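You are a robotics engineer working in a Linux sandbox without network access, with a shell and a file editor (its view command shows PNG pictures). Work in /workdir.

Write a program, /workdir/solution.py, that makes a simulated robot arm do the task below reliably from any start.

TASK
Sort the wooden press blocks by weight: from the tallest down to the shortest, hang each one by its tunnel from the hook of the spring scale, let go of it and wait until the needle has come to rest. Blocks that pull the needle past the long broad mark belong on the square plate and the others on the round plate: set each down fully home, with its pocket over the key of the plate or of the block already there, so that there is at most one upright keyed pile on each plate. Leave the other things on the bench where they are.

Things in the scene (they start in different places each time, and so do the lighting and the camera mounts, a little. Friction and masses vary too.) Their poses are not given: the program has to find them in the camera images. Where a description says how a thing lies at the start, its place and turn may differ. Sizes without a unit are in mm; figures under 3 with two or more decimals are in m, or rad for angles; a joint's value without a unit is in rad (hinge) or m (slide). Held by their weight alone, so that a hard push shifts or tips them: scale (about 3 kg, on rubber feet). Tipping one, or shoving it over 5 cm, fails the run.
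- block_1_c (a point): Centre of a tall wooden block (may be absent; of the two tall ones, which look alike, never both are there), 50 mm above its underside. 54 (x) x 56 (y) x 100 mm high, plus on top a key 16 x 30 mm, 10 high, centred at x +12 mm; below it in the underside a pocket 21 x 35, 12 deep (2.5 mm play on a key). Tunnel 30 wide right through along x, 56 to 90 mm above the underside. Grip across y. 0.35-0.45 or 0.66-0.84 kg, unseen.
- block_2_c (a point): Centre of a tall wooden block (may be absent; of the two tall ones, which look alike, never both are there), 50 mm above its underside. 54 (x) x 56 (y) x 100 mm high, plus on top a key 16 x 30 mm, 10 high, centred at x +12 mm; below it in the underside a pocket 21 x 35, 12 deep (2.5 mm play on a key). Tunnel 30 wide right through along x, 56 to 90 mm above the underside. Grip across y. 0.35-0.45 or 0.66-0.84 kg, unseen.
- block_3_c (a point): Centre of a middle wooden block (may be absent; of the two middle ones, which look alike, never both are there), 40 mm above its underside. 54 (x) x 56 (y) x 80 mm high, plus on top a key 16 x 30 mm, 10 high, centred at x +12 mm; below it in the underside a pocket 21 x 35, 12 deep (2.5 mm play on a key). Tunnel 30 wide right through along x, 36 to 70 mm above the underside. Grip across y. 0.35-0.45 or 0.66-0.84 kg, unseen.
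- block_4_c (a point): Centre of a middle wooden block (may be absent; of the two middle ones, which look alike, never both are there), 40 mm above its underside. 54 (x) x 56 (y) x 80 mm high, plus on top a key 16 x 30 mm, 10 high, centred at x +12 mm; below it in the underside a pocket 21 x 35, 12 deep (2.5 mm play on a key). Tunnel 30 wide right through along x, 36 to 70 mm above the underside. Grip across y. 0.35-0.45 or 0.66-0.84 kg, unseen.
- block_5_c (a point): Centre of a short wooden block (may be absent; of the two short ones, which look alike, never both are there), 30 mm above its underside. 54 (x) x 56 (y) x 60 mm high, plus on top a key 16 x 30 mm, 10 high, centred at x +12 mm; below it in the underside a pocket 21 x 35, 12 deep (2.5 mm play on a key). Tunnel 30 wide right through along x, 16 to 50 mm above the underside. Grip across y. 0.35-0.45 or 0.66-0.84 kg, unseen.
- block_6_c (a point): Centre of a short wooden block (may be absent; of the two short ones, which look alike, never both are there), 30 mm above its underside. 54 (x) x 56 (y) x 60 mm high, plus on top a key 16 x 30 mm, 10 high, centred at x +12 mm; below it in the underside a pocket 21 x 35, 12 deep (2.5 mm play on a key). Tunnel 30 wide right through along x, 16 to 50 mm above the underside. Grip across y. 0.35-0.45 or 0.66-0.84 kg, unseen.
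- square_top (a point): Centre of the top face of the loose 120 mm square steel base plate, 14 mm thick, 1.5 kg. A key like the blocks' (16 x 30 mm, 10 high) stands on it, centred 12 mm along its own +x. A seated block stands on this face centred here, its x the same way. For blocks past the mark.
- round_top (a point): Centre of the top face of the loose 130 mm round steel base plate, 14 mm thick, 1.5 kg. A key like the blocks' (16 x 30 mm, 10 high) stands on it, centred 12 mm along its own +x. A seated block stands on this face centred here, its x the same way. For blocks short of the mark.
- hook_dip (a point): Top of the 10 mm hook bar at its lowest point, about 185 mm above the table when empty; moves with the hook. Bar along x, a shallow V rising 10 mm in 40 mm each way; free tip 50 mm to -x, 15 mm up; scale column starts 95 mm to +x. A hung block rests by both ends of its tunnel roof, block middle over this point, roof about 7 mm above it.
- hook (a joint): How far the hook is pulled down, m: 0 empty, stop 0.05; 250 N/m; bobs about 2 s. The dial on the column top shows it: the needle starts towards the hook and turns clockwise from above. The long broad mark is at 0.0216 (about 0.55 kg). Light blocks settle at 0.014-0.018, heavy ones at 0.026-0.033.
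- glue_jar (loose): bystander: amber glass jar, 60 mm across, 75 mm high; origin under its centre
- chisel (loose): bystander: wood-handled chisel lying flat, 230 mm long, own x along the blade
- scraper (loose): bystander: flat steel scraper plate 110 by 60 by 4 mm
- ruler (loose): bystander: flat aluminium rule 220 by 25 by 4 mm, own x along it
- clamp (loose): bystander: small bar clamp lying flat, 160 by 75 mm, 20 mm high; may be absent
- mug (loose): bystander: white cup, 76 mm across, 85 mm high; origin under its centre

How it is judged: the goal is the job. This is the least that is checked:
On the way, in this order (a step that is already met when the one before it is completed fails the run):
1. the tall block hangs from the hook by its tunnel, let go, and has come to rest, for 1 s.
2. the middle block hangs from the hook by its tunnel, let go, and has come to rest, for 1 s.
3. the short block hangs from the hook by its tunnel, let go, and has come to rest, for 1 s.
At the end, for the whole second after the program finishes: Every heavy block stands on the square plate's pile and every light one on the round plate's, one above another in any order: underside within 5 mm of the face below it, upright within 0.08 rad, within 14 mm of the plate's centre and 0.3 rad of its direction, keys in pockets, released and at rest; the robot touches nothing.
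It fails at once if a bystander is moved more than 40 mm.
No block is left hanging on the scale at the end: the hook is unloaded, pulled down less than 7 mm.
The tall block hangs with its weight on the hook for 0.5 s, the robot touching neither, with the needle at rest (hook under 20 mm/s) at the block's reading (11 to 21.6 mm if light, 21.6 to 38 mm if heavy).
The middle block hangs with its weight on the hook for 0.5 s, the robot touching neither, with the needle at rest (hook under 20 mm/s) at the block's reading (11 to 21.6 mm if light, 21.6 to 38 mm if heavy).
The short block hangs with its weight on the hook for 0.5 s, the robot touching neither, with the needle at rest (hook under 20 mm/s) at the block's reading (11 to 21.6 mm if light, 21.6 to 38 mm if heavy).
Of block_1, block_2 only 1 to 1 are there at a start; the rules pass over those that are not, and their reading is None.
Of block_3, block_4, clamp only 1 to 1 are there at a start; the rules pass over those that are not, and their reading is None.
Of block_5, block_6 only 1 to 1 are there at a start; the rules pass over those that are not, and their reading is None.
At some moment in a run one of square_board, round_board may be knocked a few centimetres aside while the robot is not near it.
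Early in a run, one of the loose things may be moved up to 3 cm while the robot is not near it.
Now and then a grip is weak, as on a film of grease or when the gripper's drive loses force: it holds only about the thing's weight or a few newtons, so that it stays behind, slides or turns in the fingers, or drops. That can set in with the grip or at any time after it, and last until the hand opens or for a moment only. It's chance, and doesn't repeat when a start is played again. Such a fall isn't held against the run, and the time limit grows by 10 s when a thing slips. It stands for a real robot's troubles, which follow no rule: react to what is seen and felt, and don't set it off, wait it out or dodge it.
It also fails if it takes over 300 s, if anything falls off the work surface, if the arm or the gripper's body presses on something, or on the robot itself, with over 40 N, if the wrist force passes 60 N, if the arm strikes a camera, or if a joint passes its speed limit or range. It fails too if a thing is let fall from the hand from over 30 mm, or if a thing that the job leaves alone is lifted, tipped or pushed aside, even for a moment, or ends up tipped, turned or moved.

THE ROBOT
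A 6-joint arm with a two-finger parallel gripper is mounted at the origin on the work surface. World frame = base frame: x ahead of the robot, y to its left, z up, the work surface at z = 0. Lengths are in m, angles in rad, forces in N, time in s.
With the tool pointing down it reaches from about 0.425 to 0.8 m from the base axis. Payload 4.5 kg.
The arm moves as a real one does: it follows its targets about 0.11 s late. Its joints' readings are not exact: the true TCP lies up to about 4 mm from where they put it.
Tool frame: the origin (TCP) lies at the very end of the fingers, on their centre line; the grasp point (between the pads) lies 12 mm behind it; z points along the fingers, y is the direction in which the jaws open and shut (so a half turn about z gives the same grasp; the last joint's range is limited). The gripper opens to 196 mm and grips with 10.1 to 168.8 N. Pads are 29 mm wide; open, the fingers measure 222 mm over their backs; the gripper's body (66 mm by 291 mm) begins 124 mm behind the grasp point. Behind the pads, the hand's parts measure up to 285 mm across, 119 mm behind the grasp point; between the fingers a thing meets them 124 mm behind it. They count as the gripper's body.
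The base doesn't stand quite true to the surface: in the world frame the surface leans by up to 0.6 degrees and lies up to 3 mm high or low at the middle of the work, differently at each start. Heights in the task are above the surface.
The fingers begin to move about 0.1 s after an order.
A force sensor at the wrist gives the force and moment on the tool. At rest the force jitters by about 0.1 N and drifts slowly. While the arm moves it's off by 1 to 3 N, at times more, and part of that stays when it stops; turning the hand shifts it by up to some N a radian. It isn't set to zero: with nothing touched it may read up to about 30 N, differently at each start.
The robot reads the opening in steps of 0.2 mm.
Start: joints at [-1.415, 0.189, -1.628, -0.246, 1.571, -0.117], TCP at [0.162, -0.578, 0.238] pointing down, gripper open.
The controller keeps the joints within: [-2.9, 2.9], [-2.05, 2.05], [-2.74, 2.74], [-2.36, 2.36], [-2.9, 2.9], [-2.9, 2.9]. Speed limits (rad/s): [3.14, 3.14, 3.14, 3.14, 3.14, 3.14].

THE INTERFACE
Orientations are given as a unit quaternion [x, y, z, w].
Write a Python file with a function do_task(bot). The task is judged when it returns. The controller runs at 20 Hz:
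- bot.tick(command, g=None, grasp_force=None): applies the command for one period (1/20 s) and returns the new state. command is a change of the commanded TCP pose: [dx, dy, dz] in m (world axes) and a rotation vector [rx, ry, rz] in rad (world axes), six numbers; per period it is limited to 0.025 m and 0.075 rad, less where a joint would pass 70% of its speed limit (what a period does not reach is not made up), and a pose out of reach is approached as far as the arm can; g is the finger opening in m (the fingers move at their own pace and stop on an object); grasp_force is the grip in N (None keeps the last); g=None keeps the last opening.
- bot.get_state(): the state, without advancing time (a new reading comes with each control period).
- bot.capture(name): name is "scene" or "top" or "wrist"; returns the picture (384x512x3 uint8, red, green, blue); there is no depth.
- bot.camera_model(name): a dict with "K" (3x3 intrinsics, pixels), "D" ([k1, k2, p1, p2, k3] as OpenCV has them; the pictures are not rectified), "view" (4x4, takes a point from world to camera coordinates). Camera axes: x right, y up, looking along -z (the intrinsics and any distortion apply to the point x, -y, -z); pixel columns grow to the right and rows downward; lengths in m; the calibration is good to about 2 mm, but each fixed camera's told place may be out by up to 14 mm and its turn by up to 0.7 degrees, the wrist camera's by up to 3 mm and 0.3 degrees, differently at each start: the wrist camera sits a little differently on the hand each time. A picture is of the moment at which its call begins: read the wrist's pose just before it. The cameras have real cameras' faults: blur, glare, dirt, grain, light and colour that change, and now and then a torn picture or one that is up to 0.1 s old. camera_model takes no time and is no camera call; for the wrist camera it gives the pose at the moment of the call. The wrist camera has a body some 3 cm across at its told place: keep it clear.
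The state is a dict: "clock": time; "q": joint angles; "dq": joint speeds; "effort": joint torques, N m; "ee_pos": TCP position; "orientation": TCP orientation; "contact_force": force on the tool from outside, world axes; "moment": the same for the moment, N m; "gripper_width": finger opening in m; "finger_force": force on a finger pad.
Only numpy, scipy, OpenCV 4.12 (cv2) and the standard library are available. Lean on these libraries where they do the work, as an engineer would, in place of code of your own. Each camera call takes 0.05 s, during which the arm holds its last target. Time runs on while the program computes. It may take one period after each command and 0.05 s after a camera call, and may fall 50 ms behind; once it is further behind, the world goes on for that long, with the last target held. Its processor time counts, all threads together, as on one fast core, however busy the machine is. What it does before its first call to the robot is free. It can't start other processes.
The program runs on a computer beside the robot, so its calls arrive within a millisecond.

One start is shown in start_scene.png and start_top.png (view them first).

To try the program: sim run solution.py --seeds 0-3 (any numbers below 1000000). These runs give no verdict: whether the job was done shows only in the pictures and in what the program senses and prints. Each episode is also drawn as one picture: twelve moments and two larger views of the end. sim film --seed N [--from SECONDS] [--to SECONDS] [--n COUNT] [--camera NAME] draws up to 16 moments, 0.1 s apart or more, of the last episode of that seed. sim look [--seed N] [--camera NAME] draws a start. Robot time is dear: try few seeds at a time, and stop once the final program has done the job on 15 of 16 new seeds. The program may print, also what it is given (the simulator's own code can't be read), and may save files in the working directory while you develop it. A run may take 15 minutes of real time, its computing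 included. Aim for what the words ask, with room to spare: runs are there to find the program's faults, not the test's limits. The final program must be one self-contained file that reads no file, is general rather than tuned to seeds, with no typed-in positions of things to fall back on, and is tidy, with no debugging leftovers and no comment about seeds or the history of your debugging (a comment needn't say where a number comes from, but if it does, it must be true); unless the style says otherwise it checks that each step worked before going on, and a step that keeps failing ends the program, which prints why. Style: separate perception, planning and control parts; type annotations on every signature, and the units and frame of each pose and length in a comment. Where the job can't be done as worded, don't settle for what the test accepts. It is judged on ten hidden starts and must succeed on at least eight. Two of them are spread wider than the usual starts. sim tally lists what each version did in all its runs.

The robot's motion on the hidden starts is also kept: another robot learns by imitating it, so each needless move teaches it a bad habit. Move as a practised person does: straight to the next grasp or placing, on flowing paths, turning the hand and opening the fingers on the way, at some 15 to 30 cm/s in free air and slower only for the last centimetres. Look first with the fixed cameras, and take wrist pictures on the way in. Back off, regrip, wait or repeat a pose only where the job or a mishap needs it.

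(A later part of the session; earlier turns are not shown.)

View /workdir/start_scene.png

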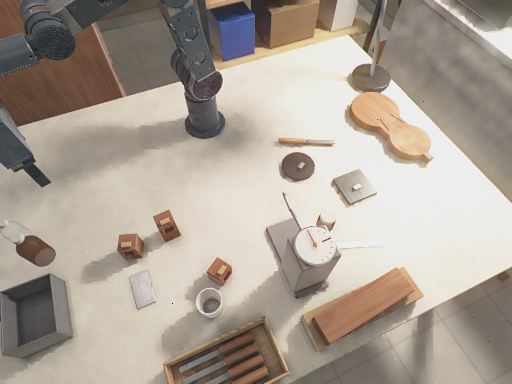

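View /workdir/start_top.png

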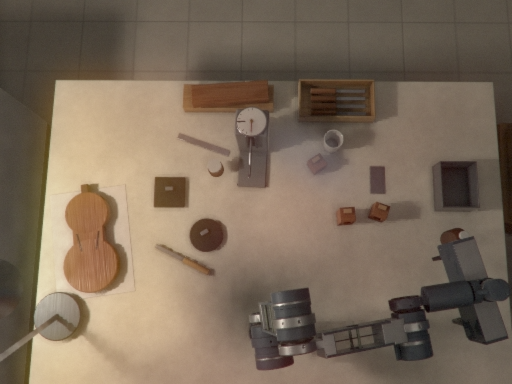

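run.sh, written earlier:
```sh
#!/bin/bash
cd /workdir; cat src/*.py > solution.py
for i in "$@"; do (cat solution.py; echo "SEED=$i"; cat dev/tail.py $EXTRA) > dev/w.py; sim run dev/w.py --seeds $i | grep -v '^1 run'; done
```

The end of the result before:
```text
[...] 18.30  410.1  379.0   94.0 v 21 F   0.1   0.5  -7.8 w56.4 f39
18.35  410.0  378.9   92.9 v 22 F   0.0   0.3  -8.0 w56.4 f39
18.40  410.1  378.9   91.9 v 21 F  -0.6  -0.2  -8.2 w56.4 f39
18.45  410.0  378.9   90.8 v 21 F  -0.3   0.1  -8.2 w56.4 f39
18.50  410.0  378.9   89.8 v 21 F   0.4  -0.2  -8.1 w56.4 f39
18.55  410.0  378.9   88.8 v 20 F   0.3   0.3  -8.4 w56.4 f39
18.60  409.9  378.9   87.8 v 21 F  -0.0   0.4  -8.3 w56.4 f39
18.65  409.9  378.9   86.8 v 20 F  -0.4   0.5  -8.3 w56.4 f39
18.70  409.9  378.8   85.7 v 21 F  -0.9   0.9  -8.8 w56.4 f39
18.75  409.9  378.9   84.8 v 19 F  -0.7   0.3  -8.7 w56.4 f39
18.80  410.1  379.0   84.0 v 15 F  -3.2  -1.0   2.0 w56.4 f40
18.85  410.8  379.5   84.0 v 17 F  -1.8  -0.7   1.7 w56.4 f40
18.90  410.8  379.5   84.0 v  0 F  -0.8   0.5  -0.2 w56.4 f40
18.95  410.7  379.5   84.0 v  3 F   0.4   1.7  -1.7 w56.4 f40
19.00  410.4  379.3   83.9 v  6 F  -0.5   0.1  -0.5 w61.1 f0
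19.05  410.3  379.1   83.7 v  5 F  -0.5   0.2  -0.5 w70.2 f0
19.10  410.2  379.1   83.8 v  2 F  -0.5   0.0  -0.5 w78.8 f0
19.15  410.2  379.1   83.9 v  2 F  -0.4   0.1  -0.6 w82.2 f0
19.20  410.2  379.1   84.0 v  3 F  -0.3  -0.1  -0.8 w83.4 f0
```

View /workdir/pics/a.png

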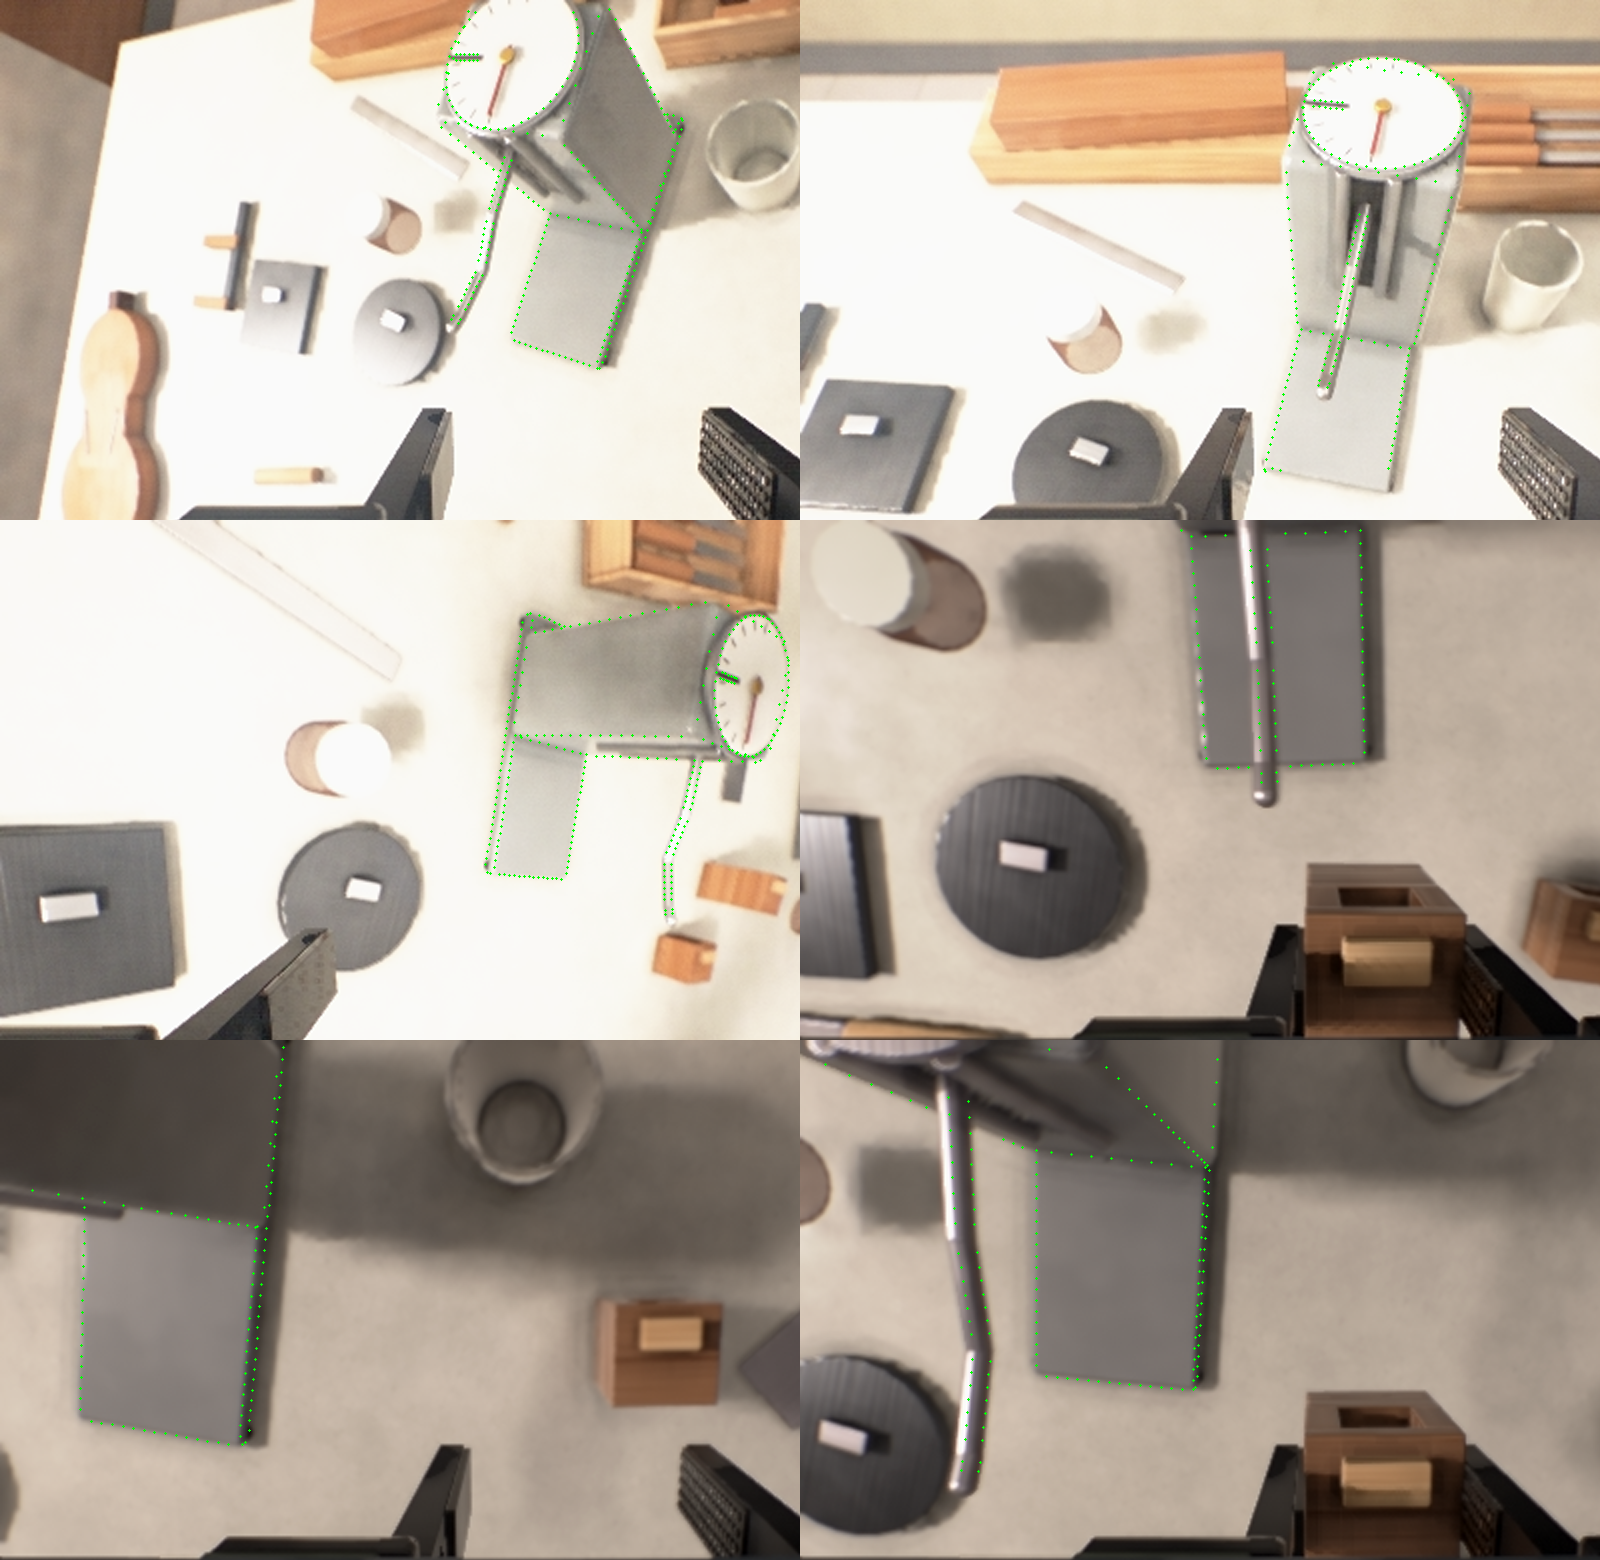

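```bash
cd /workdir; cat > dev/x_scale.py <<'E'
def _real(bot):
    j=Job(bot);S=j.bench.scale;arm=j.arm;arm.opening=.19;P=S.pose.copy();out=[]
    for x,y,z,pitch,roll in [(0,-.24,.25,0,.3),(.06,-.16,.28,0,.1),(-.04,-.13,.26,0,0),(-.06,-.1,.26,-.25,.2),(-.1,0,.25,0,0),(-.02,0,.25,-.2,0),(.04,0,.28,0,0),(-.03,.14,.26,0,0),(.05,.17,.28,0,-.15),(0,.22,.24,-.1,-.5)]:
        h=P@make_pose((x,y,z),pitch*Y)@make_pose(turn=(np.pi+roll)*X)
        if not within_reach(h[None])[0]: print('skip');continue
        arm.move(h,.25);arm.settle(.002);arm.coast();v,hand=j.eyes.wrist();out.append((tuple(v._replace(camera=hand@v.camera,image=v.image.astype(np.uint8))),hand))
    pickle.dump((P,out),open(f'/workdir/data/sc_{SEED}.pkl','wb'))
E
EXTRA=dev/x_scale.py dev/run.sh 3 10 15
python3 - <<'E'
s=open('dev/ba.py').read()
a=s.index("log,sh=");b=s.index("v=np.array(list")
s=s[:a]+'''for seed in sys.argv[1:]:
    P,out=pickle.load(open(f'data/sc_{seed}.pkl','rb'));S=shape(np.array(list(P0.values())));ms=[]
    for v,h in out:
        v=View(v[0].astype(np.float32),*v[1:]);scr=hand_boxes(.19).placed(h);F.append((len(poses),v,np.zeros(3),scr))
        ms.append(difference(locate(v,S,turned(P,(-.02,0,.02)),.03,STANDING,scr).pose,P))
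    poses.append(nudged(P,*np.split(np.median(ms,0),2)))
'''+s[b:]
s=s.replace(".1,.001,.02",".1,.00001,.02").replace("bz0=-.002,bz1=.006","bz0=.001,bz1=.012").replace("ma=1.49","ma=1.512").replace('.0005','.001').replace("(1,3,7,12,16,19)","(0,4,9,13,16,29)").replace("dr=.052","dr=.053").replace("[5,5,4,4,","[3,3,")
open('dev/ba.py','w').write(s)
E
for i in 3 10 15; do python3 dev/ba.py $i 2>&1 | sed -n 2,3p; done; python3 dev/ba.py 3 10 15
```

View /workdir/pics/a.png

```text
seed 3: ran (15.14 s, 1.24 s of it while the program computed)
  peaks (forces smoothed over 0.04 s; joint_speed as a share of its limit): {'wrist_N': 4.76, 'joint_speed': 0.54}
seed 3 drawn, picture: /workdir/pics/film_30_3.png
seed 10: ran (14.67 s, 1.22 s of it while the program computed)
  peaks (forces smoothed over 0.04 s; joint_speed as a share of its limit): {'wrist_N': 4.74, 'joint_speed': 0.53}
seed 10 drawn, picture: /workdir/pics/film_31_10.png
seed 15: ran (15.28 s, 1.38 s of it while the program computed)
  peaks (forces smoothed over 0.04 s; joint_speed as a share of its limit): {'wrist_N': 4.75, 'joint_speed': 0.49}
seed 15 drawn, picture: /workdir/pics/film_32_15.png
  File "/workdir/dev/ba.py", line 31, in <module>
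    for k in range(nP): J[:,k]=((pts(dS[k],view,poses[r])-A)[ix]*sl).sum(1)/1e-7
  File "/workdir/dev/ba.py", line 31, in <module>
    for k in range(nP): J[:,k]=((pts(dS[k],view,poses[r])-A)[ix]*sl).sum(1)/1e-7
  File "/workdir/dev/ba.py", line 31, in <module>
    for k in range(nP): J[:,k]=((pts(dS[k],view,poses[r])-A)[ix]*sl).sum(1)/1e-7
Traceback (most recent call last):
  File "/workdir/dev/ba.py", line 31, in <module>
    for k in range(nP): J[:,k]=((pts(dS[k],view,poses[r])-A)[ix]*sl).sum(1)/1e-7
                                 ~~~~~~~~~~~~~~~~~~~~~~~~^~
ValueError: operands could not be broadcast together with shapes (453,3) (457,3)
```

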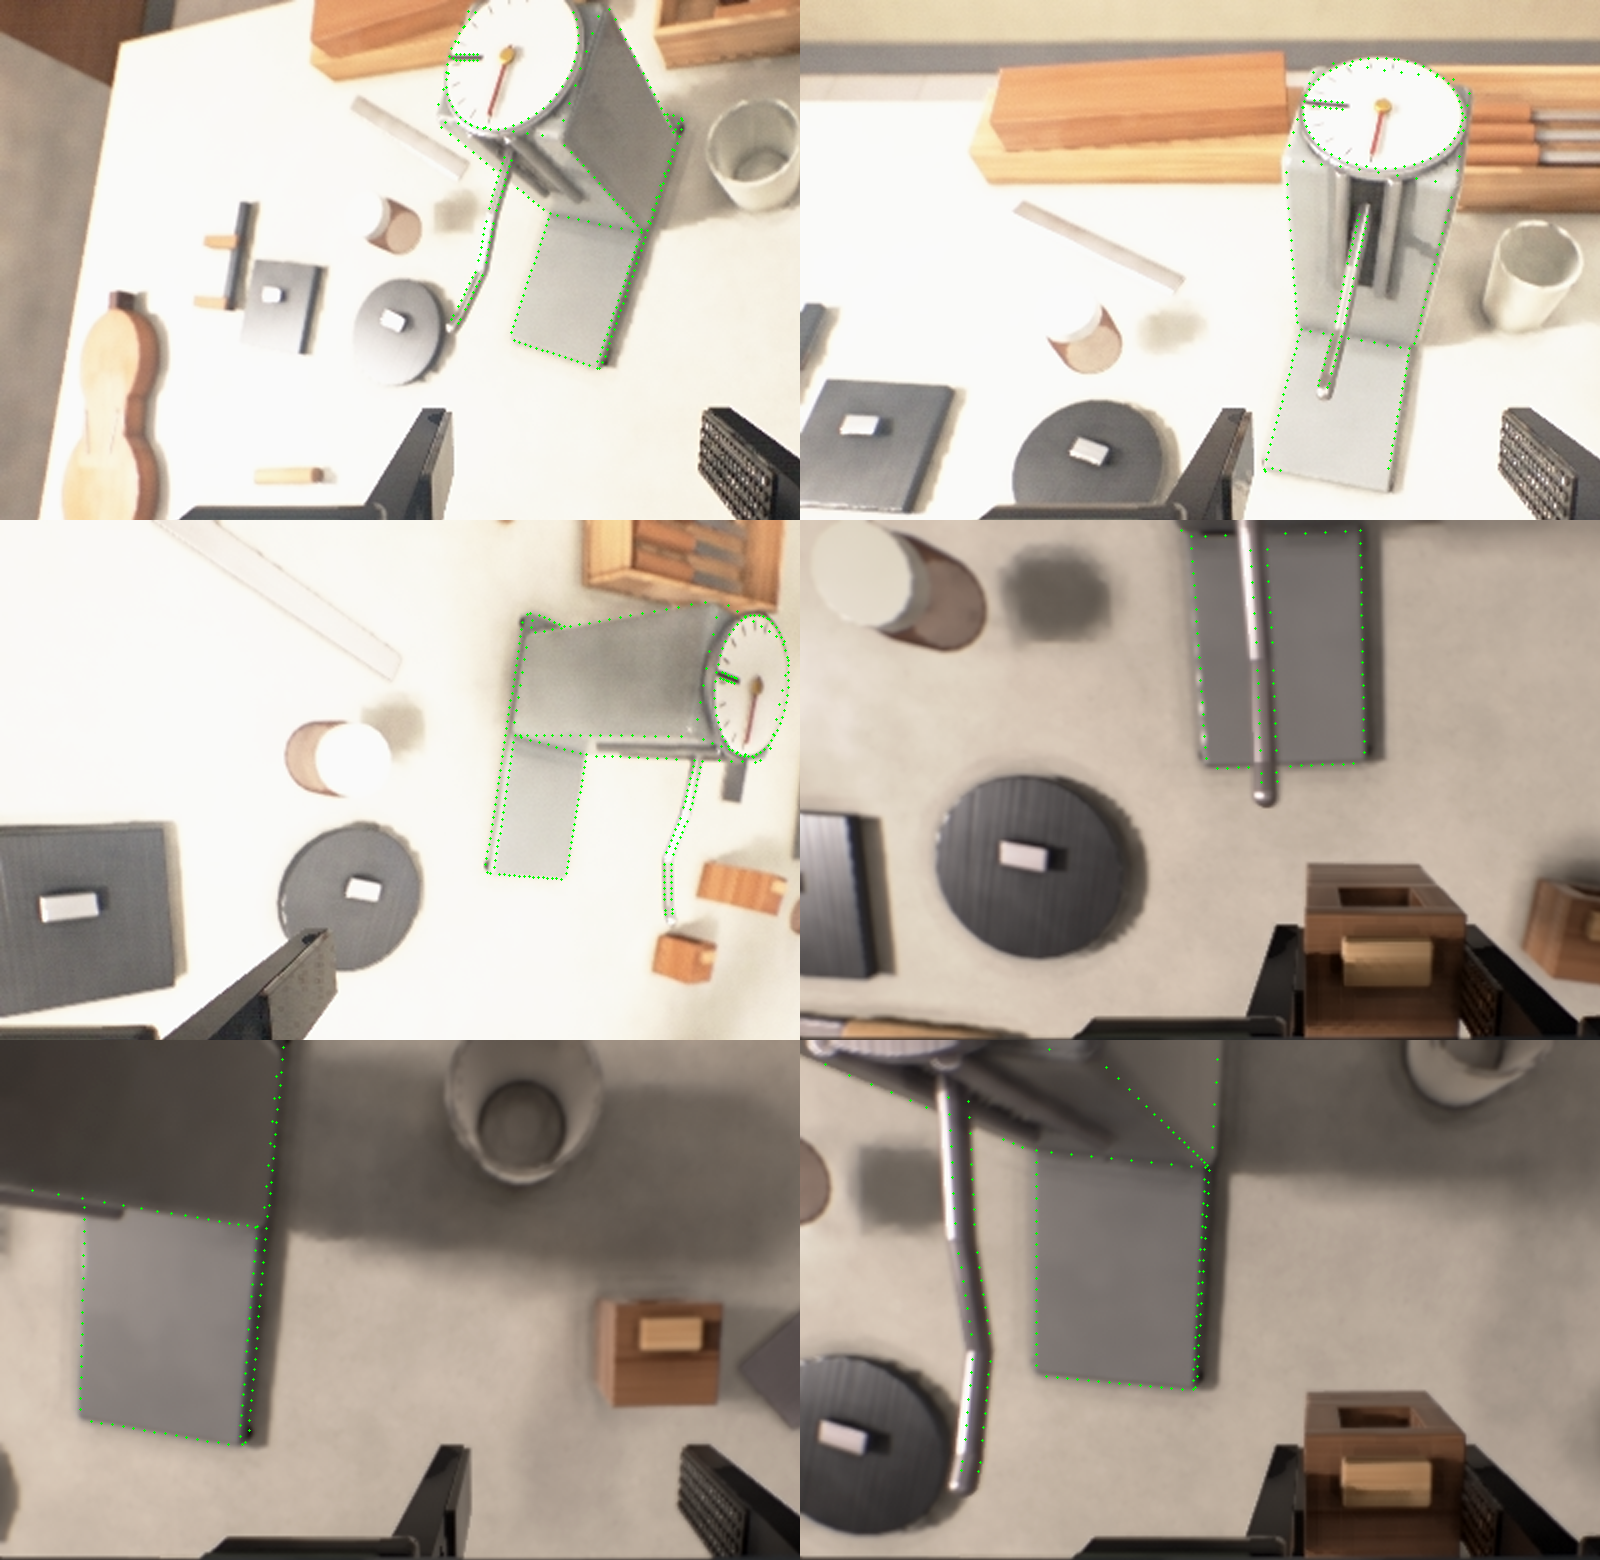

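```bash
cd /workdir; sed -i 's/cz=.222/cz=.2231/' dev/ba.py; for i in 3 10 15; do python3 dev/ba.py $i 2>/dev/null | sed -n 2,3p; done; python3 dev/ba.py 3 10 15
```

View /workdir/pics/a.png

```text
 {'bx0': -0.0458, 'bx1': 0.215, 'by': 0.052, 'bz0': -0.0059, 'bz1': 0.0093, 'cx0': 0.0958, 'cx1': 0.1937, 'cy': 0.0561, 'cz': 0.2229, 'dx': 0.145, 'dz': 0.2315, 'dr': 0.0523, 'r0': 0.0153, 'r1': 0.0099, 'r2': 0.0098, 'r3': 0.0119, 'ma': 1.5174, 'br': 0.0049} 0.0
[ 0.5433  0.0204  0.0003  0.0001 -0.0133  0.0322]
 {'bx0': -0.0469, 'bx1': 0.2143, 'by': 0.0566, 'bz0': 0.0007, 'bz1': 0.0062, 'cx0': 0.0949, 'cx1': 0.1928, 'cy': 0.0558, 'cz': 0.2232, 'dx': 0.1443, 'dz': 0.2309, 'dr': 0.052, 'r0': 0.0147, 'r1': 0.0097, 'r2': 0.0098, 'r3': 0.0114, 'ma': 1.5219, 'br': 0.0049} 0.0
[ 0.5217 -0.0994  0.001  -0.0082  0.0016 -0.1393]
 {'bx0': -0.049, 'bx1': 0.215, 'by': 0.0577, 'bz0': 0.0055, 'bz1': 0.0051, 'cx0': 0.0956, 'cx1': 0.1933, 'cy': 0.0569, 'cz': 0.2255, 'dx': 0.1454, 'dz': 0.2323, 'dr': 0.052, 'r0': 0.0139, 'r1': 0.0097, 'r2': 0.0108, 'r3': 0.0128, 'ma': 1.5149, 'br': 0.0049} 0.0
[ 0.4769  0.0258 -0.0011  0.001  -0.0065 -0.1813]
3 0.321; 3 0.424; 3 0.473; 3 0.498; 2.5 0.527; 2 0.558; 2 0.57; 2 0.575; 1.5 0.586; 1.5 0.591; 1.5 0.593; 
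 {'bx0': -0.0478, 'bx1': 0.215, 'by': 0.0565, 'bz0': 0.0022, 'bz1': 0.0048, 'cx0': 0.0951, 'cx1': 0.1929, 'cy': 0.0563, 'cz': 0.2239, 'dx': 0.1445, 'dz': 0.2315, 'dr': 0.0521, 'r0': 0.0158, 'r1': 0.0098, 'r2': 0.0101, 'r3': 0.012, 'ma': 1.5183, 'br': 0.0048} 0.0
[ 0.5444  0.0183  0.0001 -0.009  -0.0155  0.0333]
[ 0.5218 -0.0998 -0.0002 -0.0096  0.0011 -0.1394]
[ 0.4766  0.0265  0.0006  0.0048 -0.0016 -0.1834]
```

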